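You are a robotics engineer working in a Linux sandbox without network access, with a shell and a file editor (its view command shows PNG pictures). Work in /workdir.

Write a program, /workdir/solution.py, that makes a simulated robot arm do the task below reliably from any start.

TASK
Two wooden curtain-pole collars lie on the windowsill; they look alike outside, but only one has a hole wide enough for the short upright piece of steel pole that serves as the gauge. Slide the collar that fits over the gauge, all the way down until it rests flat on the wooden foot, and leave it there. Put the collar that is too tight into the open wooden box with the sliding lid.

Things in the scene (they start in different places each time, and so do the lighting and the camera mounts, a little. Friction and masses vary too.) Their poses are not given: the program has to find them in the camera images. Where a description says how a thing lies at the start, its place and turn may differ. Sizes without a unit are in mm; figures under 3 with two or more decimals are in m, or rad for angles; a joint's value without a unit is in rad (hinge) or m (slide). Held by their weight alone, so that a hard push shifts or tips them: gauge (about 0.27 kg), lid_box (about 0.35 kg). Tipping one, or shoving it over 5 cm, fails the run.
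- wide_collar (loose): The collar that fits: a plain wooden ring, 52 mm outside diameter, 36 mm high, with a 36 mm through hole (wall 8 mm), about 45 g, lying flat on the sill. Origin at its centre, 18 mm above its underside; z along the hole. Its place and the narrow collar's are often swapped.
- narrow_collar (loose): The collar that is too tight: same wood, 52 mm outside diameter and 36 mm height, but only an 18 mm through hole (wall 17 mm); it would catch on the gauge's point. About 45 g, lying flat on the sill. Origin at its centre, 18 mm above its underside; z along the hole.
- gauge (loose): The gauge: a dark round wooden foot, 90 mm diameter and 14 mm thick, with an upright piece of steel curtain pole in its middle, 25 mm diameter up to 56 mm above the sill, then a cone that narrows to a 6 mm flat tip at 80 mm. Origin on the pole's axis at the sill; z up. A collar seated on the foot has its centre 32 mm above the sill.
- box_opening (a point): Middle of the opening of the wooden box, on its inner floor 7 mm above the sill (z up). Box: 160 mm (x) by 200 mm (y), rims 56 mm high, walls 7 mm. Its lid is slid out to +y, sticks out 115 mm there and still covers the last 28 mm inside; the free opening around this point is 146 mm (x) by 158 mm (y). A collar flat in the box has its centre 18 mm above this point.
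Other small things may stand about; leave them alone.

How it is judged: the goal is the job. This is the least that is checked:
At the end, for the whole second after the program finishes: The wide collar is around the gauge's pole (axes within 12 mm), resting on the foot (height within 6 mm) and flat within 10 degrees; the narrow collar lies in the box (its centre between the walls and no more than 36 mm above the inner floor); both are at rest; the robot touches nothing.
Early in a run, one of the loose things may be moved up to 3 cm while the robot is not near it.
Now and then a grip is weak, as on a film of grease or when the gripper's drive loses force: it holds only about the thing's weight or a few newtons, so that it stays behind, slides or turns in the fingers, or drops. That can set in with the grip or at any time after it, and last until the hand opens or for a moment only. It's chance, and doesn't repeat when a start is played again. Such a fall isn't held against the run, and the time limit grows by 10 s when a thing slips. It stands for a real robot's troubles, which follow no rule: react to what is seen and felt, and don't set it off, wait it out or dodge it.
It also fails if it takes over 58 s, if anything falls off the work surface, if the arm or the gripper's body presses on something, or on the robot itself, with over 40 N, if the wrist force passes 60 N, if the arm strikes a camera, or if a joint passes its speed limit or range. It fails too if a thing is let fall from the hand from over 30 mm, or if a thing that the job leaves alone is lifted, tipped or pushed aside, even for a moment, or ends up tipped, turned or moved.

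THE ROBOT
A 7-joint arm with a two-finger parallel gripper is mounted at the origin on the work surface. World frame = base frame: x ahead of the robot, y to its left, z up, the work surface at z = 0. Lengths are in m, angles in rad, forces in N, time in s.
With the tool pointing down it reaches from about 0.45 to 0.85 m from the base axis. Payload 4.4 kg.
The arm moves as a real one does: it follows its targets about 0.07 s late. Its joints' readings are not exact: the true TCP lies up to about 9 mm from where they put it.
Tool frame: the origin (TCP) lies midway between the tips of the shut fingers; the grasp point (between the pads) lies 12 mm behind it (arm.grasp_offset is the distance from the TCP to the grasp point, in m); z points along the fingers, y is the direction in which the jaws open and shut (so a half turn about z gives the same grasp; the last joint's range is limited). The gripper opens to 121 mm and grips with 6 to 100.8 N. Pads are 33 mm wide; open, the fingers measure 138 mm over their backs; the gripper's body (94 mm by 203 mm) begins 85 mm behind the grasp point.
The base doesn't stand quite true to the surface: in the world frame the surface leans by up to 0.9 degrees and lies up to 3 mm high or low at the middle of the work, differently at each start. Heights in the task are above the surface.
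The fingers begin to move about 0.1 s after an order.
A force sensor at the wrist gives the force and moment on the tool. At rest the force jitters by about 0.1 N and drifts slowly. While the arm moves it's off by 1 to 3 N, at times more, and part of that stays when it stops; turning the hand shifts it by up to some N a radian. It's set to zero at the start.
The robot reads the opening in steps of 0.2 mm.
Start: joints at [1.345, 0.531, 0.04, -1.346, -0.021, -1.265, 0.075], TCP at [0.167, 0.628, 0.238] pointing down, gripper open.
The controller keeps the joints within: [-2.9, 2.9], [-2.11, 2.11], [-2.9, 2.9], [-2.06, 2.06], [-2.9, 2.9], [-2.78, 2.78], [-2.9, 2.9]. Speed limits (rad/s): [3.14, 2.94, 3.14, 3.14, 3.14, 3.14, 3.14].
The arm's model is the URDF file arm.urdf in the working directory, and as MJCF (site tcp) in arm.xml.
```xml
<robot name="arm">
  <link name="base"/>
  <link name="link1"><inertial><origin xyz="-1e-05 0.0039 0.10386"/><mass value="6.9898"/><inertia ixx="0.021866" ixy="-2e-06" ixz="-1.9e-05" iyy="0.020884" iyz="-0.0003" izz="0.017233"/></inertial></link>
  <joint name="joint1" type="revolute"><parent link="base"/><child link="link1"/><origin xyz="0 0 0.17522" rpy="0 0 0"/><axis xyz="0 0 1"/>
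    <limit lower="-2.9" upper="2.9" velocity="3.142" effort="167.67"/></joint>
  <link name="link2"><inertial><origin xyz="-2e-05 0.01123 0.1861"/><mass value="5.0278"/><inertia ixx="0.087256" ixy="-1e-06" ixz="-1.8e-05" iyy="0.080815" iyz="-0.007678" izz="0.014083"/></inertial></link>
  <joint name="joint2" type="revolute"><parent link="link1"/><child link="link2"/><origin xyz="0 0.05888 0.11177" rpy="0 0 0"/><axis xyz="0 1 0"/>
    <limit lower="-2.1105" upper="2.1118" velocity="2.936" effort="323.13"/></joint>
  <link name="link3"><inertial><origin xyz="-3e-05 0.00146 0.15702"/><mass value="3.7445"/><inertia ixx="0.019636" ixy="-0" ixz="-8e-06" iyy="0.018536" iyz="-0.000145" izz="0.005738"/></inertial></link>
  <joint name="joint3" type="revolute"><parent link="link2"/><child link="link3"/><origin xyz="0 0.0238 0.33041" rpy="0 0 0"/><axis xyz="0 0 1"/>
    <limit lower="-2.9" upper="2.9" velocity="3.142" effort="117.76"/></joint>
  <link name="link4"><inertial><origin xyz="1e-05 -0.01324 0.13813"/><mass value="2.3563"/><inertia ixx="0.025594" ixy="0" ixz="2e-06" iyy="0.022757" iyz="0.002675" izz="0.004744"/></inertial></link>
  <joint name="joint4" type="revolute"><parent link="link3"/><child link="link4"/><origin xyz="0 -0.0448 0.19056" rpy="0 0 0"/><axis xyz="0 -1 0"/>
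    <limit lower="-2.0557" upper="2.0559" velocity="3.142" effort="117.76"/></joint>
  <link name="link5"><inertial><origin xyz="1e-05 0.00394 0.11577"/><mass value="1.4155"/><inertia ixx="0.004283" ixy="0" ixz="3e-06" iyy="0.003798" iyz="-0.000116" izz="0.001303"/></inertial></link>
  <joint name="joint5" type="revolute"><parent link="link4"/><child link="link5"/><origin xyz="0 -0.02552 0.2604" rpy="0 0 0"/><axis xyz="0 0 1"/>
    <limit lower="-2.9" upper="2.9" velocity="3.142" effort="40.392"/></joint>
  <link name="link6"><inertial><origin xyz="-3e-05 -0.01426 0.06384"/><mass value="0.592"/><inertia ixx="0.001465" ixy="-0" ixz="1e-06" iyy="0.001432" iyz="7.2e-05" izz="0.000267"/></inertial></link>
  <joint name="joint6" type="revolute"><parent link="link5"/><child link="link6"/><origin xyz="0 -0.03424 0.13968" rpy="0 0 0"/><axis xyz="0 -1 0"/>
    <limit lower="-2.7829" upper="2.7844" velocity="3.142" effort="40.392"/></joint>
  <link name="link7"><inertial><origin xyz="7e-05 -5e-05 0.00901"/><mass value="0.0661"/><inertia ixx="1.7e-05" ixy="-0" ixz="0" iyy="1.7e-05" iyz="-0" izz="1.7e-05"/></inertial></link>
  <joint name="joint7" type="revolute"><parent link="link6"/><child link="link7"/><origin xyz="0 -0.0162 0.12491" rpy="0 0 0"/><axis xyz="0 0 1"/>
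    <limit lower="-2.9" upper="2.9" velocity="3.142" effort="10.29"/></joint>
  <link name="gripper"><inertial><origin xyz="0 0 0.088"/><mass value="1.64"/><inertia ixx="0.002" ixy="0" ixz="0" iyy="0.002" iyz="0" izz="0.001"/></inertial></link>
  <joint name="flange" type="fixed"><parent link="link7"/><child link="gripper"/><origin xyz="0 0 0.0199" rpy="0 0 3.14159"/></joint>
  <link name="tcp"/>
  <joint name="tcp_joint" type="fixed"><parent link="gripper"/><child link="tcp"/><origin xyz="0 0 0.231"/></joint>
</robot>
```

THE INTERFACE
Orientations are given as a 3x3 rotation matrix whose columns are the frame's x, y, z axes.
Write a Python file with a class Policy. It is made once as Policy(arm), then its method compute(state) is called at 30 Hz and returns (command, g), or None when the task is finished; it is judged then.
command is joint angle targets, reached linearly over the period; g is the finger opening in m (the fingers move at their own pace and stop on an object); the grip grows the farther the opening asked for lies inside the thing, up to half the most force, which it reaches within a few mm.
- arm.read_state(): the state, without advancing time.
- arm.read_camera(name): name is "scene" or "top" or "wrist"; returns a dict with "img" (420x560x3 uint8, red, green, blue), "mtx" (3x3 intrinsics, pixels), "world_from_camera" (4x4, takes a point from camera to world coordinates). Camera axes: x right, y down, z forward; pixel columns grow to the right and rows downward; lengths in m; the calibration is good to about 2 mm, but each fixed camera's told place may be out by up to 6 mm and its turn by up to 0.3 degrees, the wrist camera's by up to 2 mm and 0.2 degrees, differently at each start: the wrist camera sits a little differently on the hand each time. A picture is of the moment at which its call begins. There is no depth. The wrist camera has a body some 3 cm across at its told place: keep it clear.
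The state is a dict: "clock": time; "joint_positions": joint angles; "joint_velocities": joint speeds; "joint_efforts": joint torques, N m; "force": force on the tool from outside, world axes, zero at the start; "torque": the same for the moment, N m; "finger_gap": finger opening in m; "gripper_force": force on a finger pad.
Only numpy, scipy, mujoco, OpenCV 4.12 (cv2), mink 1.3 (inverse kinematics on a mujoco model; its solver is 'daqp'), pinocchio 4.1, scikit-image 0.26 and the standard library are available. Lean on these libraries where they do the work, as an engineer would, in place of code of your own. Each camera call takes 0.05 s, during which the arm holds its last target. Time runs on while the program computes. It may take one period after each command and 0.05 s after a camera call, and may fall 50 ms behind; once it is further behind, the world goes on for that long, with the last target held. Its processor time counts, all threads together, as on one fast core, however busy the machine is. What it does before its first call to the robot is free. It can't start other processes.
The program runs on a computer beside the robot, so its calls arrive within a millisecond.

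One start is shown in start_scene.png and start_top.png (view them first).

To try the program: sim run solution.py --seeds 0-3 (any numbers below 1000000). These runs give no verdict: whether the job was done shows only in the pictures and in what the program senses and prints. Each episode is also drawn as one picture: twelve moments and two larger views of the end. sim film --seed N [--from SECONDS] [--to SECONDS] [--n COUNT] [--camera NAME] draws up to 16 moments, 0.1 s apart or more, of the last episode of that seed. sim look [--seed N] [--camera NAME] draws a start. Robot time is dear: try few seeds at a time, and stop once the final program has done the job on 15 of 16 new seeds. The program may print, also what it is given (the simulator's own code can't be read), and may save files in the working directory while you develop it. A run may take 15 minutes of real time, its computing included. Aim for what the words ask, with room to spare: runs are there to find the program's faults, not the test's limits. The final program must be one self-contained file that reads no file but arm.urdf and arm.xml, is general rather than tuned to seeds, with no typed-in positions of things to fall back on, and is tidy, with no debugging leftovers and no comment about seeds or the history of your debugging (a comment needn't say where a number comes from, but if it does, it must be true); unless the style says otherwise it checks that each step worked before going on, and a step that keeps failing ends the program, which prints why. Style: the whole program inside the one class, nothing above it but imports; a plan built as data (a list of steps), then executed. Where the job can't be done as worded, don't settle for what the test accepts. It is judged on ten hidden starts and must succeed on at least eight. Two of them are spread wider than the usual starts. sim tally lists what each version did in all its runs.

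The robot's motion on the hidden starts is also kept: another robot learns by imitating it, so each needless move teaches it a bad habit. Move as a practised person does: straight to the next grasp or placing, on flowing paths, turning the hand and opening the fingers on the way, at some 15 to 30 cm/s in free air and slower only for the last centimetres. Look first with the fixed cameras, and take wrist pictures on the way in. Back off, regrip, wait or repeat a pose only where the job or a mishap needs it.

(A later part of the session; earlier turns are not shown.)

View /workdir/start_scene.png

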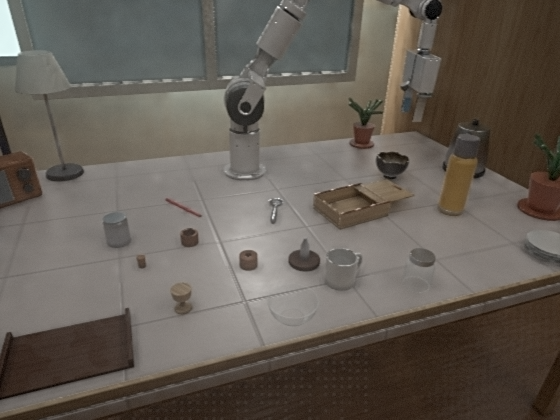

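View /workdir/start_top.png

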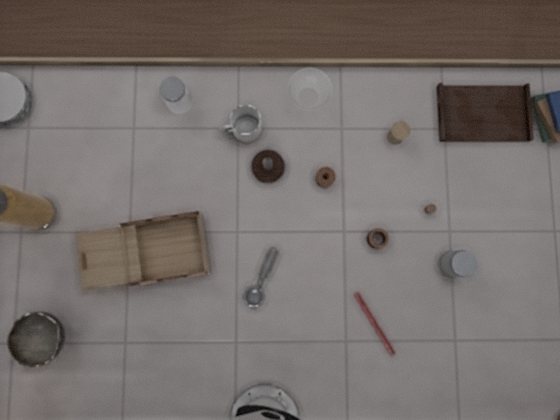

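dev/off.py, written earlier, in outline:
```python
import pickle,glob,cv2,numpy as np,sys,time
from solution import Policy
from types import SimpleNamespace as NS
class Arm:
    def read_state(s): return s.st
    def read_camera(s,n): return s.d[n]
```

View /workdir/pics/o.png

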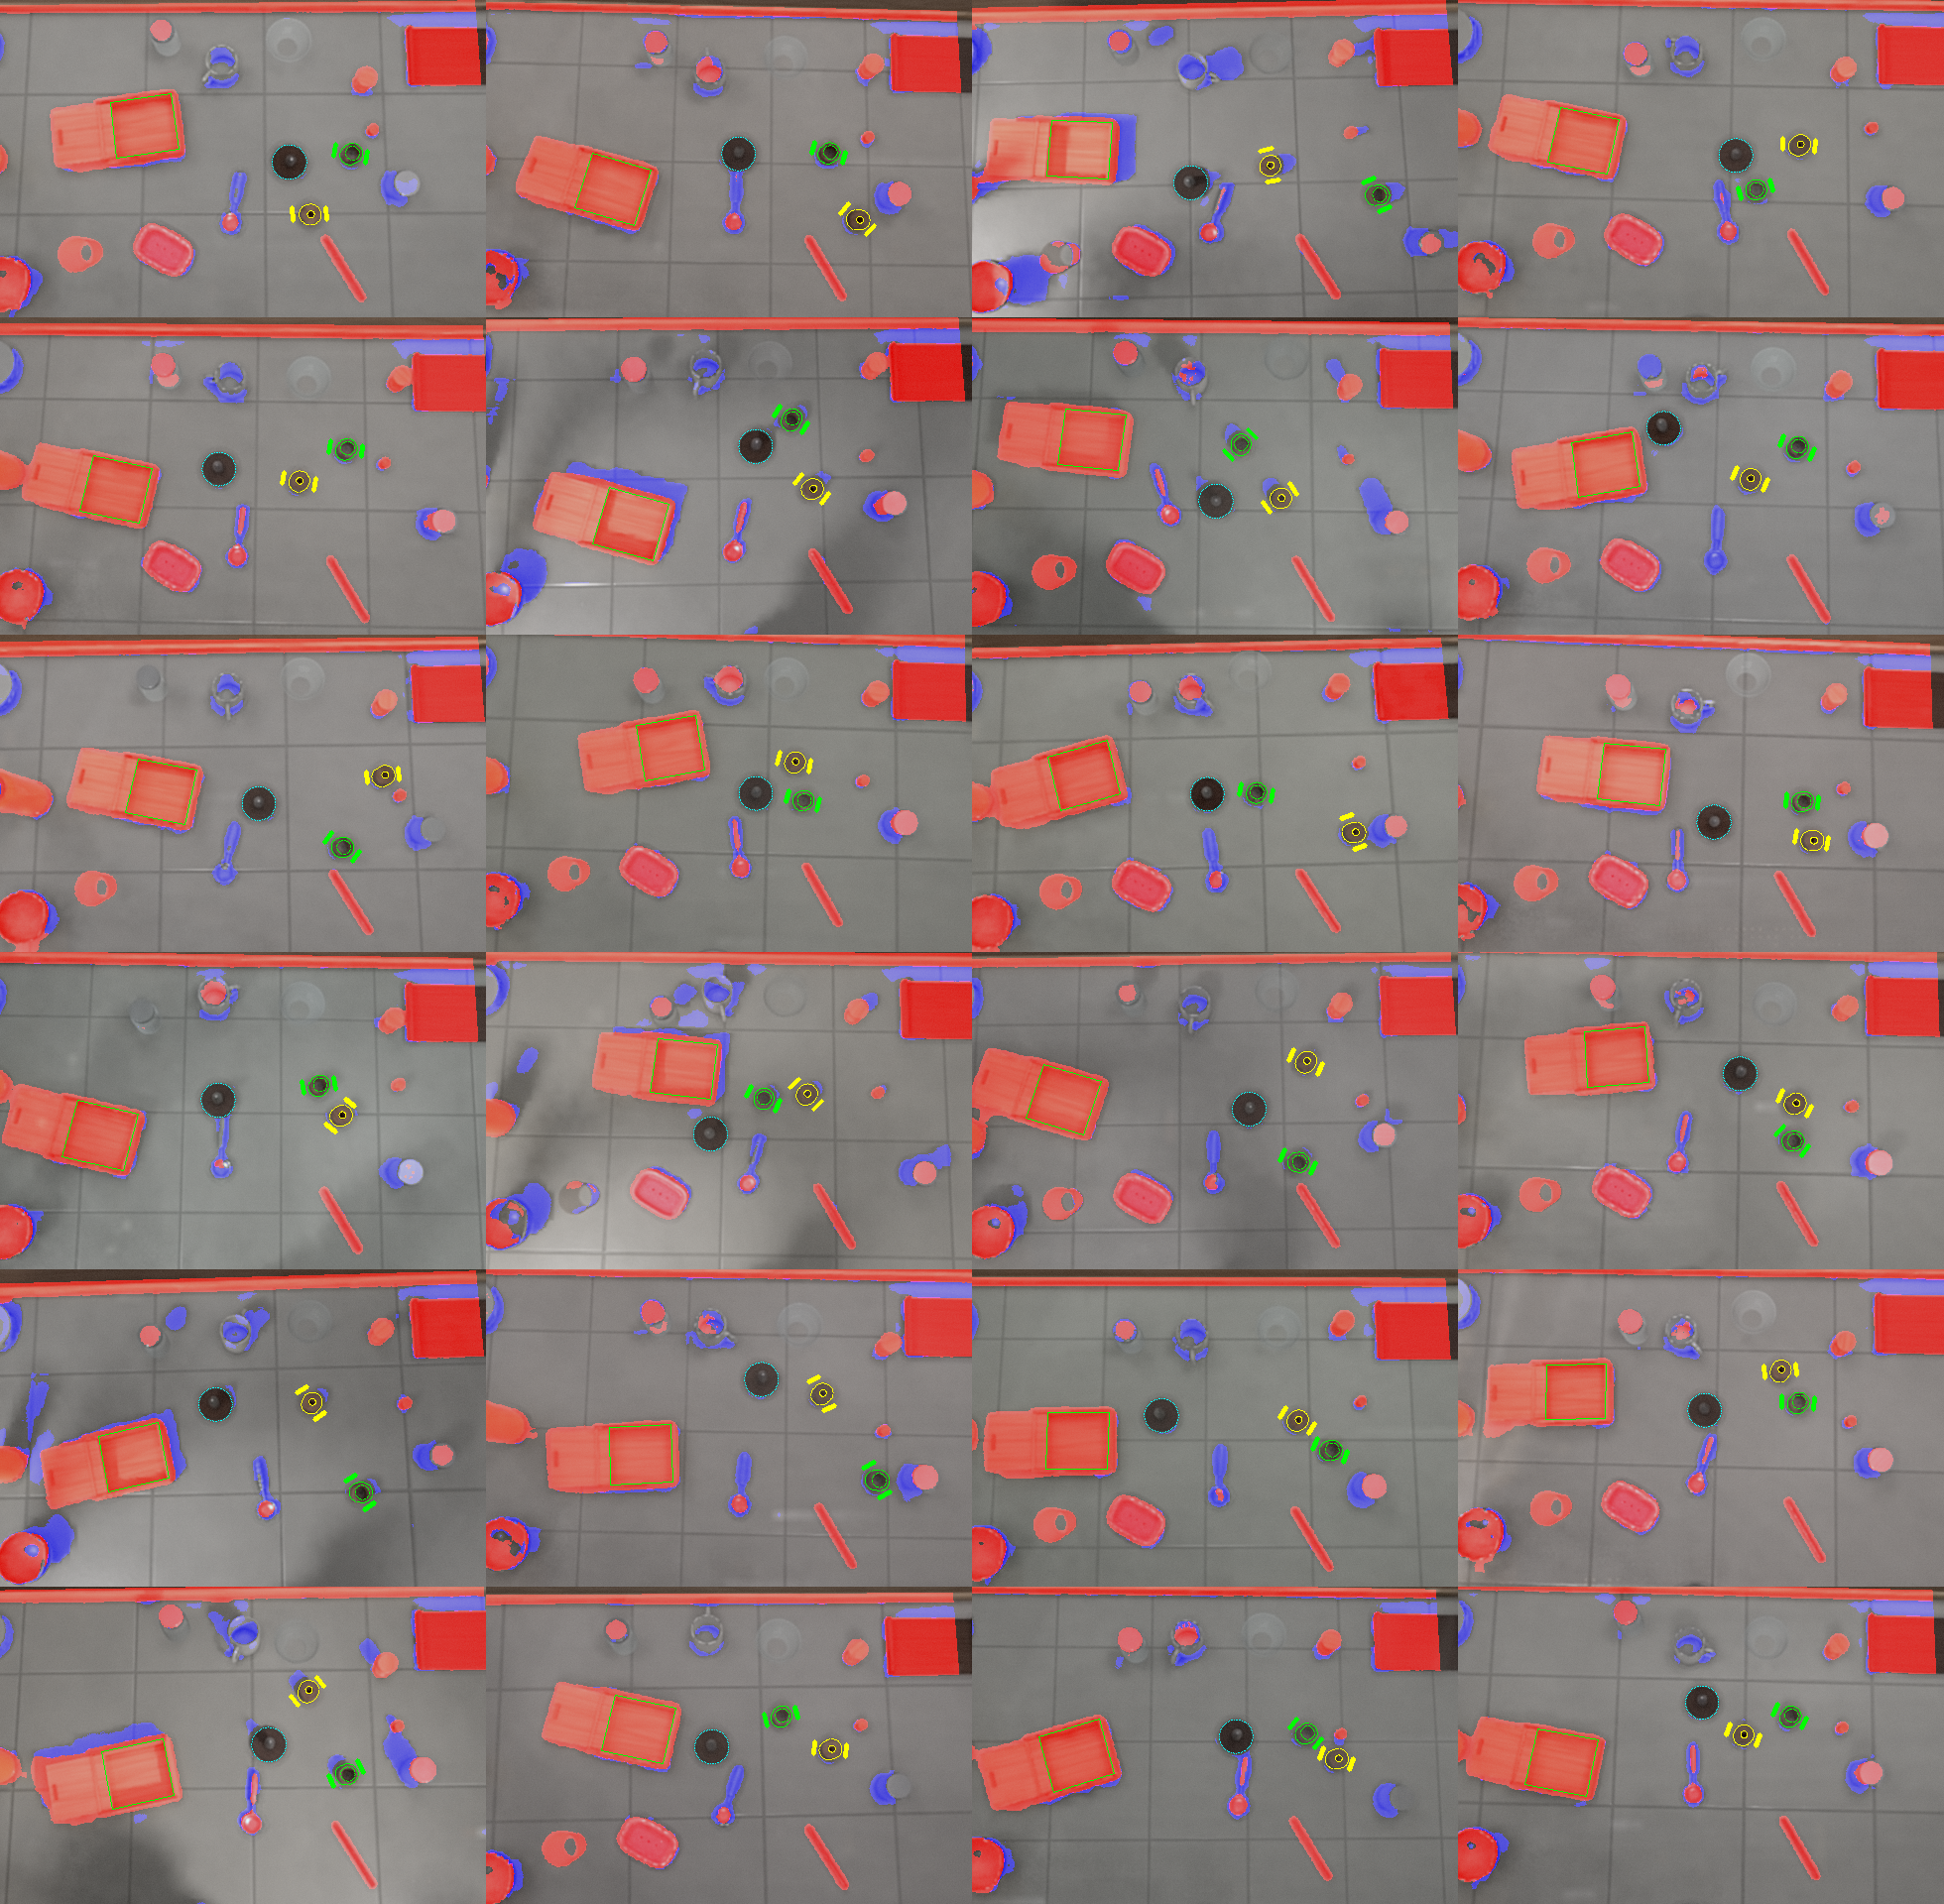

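```bash
cd /workdir; cat > dev/off2.py <<'E'
from off import *
ims=[]
for k in (0,1):
    log,shots=pickle.load(open('data/probe_%d.pkl'%k,'rb'))
    a=Arm();a.d={'top':shots[0]};a.st=shots[0]['state'];p=Policy(a);p.state=a.st;p.goal=p.measured_pose();list(p.survey(None))
    print({n:t.centre for n,t in p.things.items()})
    for s in shots[4:]:
        if s['name']!='wrist':continue
        a.d={'wrist':s};p.state=a.st=s['state'];t0=time.process_time();shot=p.take_picture('wrist');t1=time.process_time()
        img=cv2.resize(s['img'][...,::-1]*(0.7+.3*shot.clear[...,None]),None,fx=2,fy=2).astype(np.uint8)
        if s['tag']=='grip': p.hold('wide',p.things['wide'],shot.hand,.052);p.held.centre[1]=0;print('  held0',p.held.centre)
        if s['tag'] in('grip','carry','above'):
            t=p.locate(shot,'wide',p.held_in_world(shot.hand),.005);p.measure_held(shot);print('  held',p.held.centre,p.held.axis,t and t.support);draw(p,shot,img,'wide',p.held_in_world(shot.hand),k=2);names=['gauge']
        else: p.held=None;names=['narrow' if '2' in s['tag'] else 'wide','gauge']
        for n in names:
            t2=time.process_time();t=p.locate(shot,n,p.things[n],.05);t2=time.process_time()-t2
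            print(s['tag'],n,'z%.3f'%shot.hand[1][2],t and (t.centre,t.axis,round(t.support,2)),'%.0f+%.0fms'%((t1-t0)*1e3,t2*1e3))
            if t: p.things[n]=t;draw(p,shot,img,n,t,(0,255,255),2)
        if s['tag'] in('hover','low','above','hover2','down'): ims.append(img[240:600,430:800])
cv2.imwrite('pics/o.png',np.vstack([np.hstack(ims[:5]),np.hstack(ims[5:])]))
E
OMP_NUM_THREADS=1 python3 dev/off2.py
```

View /workdir/pics/o.png

```text
{'gauge': array([ 0.4608, -0.0283,  0.007 ]), 'wide': array([ 0.6106, -0.093 ,  0.018 ]), 'narrow': array([ 0.4692, -0.1985,  0.018 ]), 'box': array([0.6125, 0.2919, 0.007 ])}
in wide z0.152 (array([ 0.6146, -0.0942,  0.0153]), array([-0.004 ,  0.0085,  1.    ]), np.float64(0.93)) 5+13ms
in gauge z0.152 None 5+3ms
in wide z0.136 (array([ 0.6134, -0.0921,  0.0166]), array([ 0.0062, -0.019 ,  0.9998]), np.float64(0.86)) 4+14ms
in gauge z0.136 None 4+3ms
in wide z0.132 (array([ 0.6133, -0.0915,  0.0173]), array([ 0.0074, -0.0165,  0.9998]), np.float64(0.83)) 4+14ms
in gauge z0.132 None 4+3ms
hover wide z0.132 (array([ 0.612 , -0.0909,  0.0161]), array([ 0.0706, -0.0644,  0.9954]), np.float64(0.81)) 4+13ms
hover gauge z0.132 None 4+3ms
low wide z0.072 (array([ 0.6108, -0.0912,  0.02  ]), array([ 0.123 , -0.0685,  0.99  ]), np.float64(0.75)) 4+16ms
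low gauge z0.072 None 4+4ms
down wide z0.029 (array([ 0.6105, -0.0913,  0.021 ]), array([ 0.1314, -0.0746,  0.9885]), np.float64(0.72)) 5+17ms
down gauge z0.029 None 5+3ms
  held0 [-0.0002  0.      0.0085]
  held [-0.0039  0.001   0.0034] [ 0.404   0.054  -0.9132] 0.6744186046511628
grip gauge z0.029 None 4+4ms
  held [-0.0039  0.001   0.0034] [ 0.404   0.054  -0.9132] None
carry gauge z0.140 None 4+3ms
  held [-0.0039  0.001   0.0034] [ 0.404   0.054  -0.9132] None
carry gauge z0.141 None 4+3ms
  held [-0.0042  0.0012  0.0018] [ 0.4474  0.0515 -0.8928] 0.6136363636363636
carry gauge z0.142 (array([ 0.464 , -0.0257,  0.0173]), array([-0.,  0.,  1.]), np.float64(0.96)) 4+7ms
  held [-0.002  -0.0002  0.0081] [ 0.2362  0.1226 -0.9639] None
carry gauge z0.142 (array([ 0.4643, -0.0255,  0.0102]), array([0.0001, 0.    , 1.    ]), np.float64(0.97)) 4+7ms
  held [-0.0021  0.0001  0.0101] [ 0.2182  0.114  -0.9692] 0.6585365853658537
above gauge z0.142 (array([ 0.4643, -0.0254,  0.0114]), array([0.0001, 0.0001, 1.    ]), np.float64(0.97)) 4+7ms
hover2 narrow z0.141 (array([ 0.4722, -0.1976,  0.018 ]), array([-0.0161, -0.0108,  0.9998]), np.float64(0.96)) 4+10ms
hover2 gauge z0.141 (array([ 0.4639, -0.0233,  0.0078]), array([0.0001, 0.0001, 1.    ]), np.float64(0.89)) 4+8ms
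low2 narrow z0.072 (array([ 0.4718, -0.198 ,  0.02  ]), array([-0.006 , -0.0052,  1.    ]), np.float64(0.84)) 4+13ms
low2 gauge z0.072 (array([ 0.4637, -0.0245,  0.0112]), array([0.0001, 0.0001, 1.    ]), np.float64(0.85)) 4+8ms
{'gauge': array([ 0.5158, -0.1465,  0.007 ]), 'wide': array([ 0.5341, -0.3078,  0.018 ]), 'narrow': array([ 0.3783, -0.1965,  0.018 ]), 'box': array([0.6047, 0.2253, 0.007 ])}
in wide z0.152 (array([ 0.5347, -0.3129,  0.0129]), array([-0.0084, -0.0031,  1.    ]), np.float64(0.93)) 4+11ms
in gauge z0.152 (array([ 0.524 , -0.1331,  0.0078]), array([-0., -0.,  1.]), np.float64(1.0)) 4+7ms
in wide z0.136 (array([ 0.5341, -0.3098,  0.0156]), array([-0.0143, -0.0082,  0.9999]), np.float64(0.9)) 4+12ms
in gauge z0.136 (array([ 0.5226, -0.1307,  0.0061]), array([-0.0001, -0.    ,  1.    ]), np.float64(1.0)) 4+7ms
in wide z0.131 (array([ 0.5337, -0.3093,  0.0158]), array([-0.0097, -0.0037,  0.9999]), np.float64(0.89)) 4+11ms
in gauge z0.131 (array([ 0.5221, -0.1306,  0.0079]), array([-0.0001,  0.0002,  1.    ]), np.float64(0.96)) 4+7ms
hover wide z0.132 (array([ 0.5338, -0.3093,  0.0161]), array([-0.0142, -0.004 ,  0.9999]), np.float64(0.85)) 4+13ms
hover gauge z0.132 (array([ 0.5222, -0.1307,  0.0082]), array([-0.0002,  0.0004,  1.    ]), np.float64(0.96)) 4+10ms
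low wide z0.072 (array([ 0.5334, -0.3096,  0.0169]), array([-0.0119, -0.005 ,  0.9999]), np.float64(0.81)) 4+12ms
low gauge z0.072 (array([ 0.5224, -0.1327,  0.0132]), array([-0.0002,  0.0004,  1.    ]), np.float64(1.0)) 4+9ms
down wide z0.029 (array([ 0.5328, -0.3099,  0.0171]), array([-0.0095, -0.0043,  0.9999]), np.float64(0.89)) 4+14ms
down gauge z0.029 None 4+6ms
  held0 [-0.0016  0.      0.0124]
  held [-0.0017  0.0014  0.0127] [-0.0093  0.0019 -1.    ] 0.7555555555555555
grip gauge z0.029 None 4+7ms
  held [-0.0018  0.0016  0.0112] [-0.0215  0.0136 -0.9997] 0.723404255319149
carry gauge z0.140 (array([ 0.5223, -0.1306,  0.0073]), array([-0.0003,  0.0006,  1.    ]), np.float64(0.95)) 4+7ms
  held [-0.0016  0.0016  0.0098] [-0.0208  0.0144 -0.9997] 0.7021276595744681
carry gauge z0.141 (array([ 0.5229, -0.1314,  0.0064]), array([-0.0003,  0.0006,  1.    ]), np.float64(1.0)) 3+7ms
  held [-0.0085  0.0034  0.0029] [ 0.467  -0.1164 -0.8766] None
carry gauge z0.142 (array([ 0.5235, -0.1327,  0.0091]), array([-0.0003,  0.0005,  1.    ]), np.float64(0.98)) 4+8ms
  held [-0.0086  0.0037  0.0029] [ 0.477  -0.1449 -0.8669] 0.7804878048780488
carry gauge z0.142 (array([ 0.5236, -0.1327,  0.0085]), array([-0.0003,  0.0005,  1.    ]), np.float64(1.0)) 4+8ms
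  held [-0.0086  0.0038  0.0024] [ 0.4842 -0.1476 -0.8624] 0.7804878048780488
above gauge z0.142 (array([ 0.5236, -0.1327,  0.0087]), array([-0.0003,  0.0005,  1.    ]), np.float64(1.0)) 4+7ms
hover2 narrow z0.141 (array([ 0.3766, -0.1982,  0.0158]), array([-0.0061, -0.0092,  0.9999]), np.float64(0.94)) 4+10ms
hover2 gauge z0.141 (array([ 0.5253, -0.1324,  0.0095]), array([-0.0003,  0.0005,  1.    ]), np.float64(1.0)) 4+7ms
low2 narrow z0.072 (array([ 0.3763, -0.1988,  0.0183]), array([-0.0045,  0.0037,  1.    ]), np.float64(0.98)) 4+13ms
low2 gauge z0.072 (array([ 0.5251, -0.1326,  0.0089]), array([-0.0003,  0.0005,  1.    ]), np.float64(1.0)) 4+10ms
```

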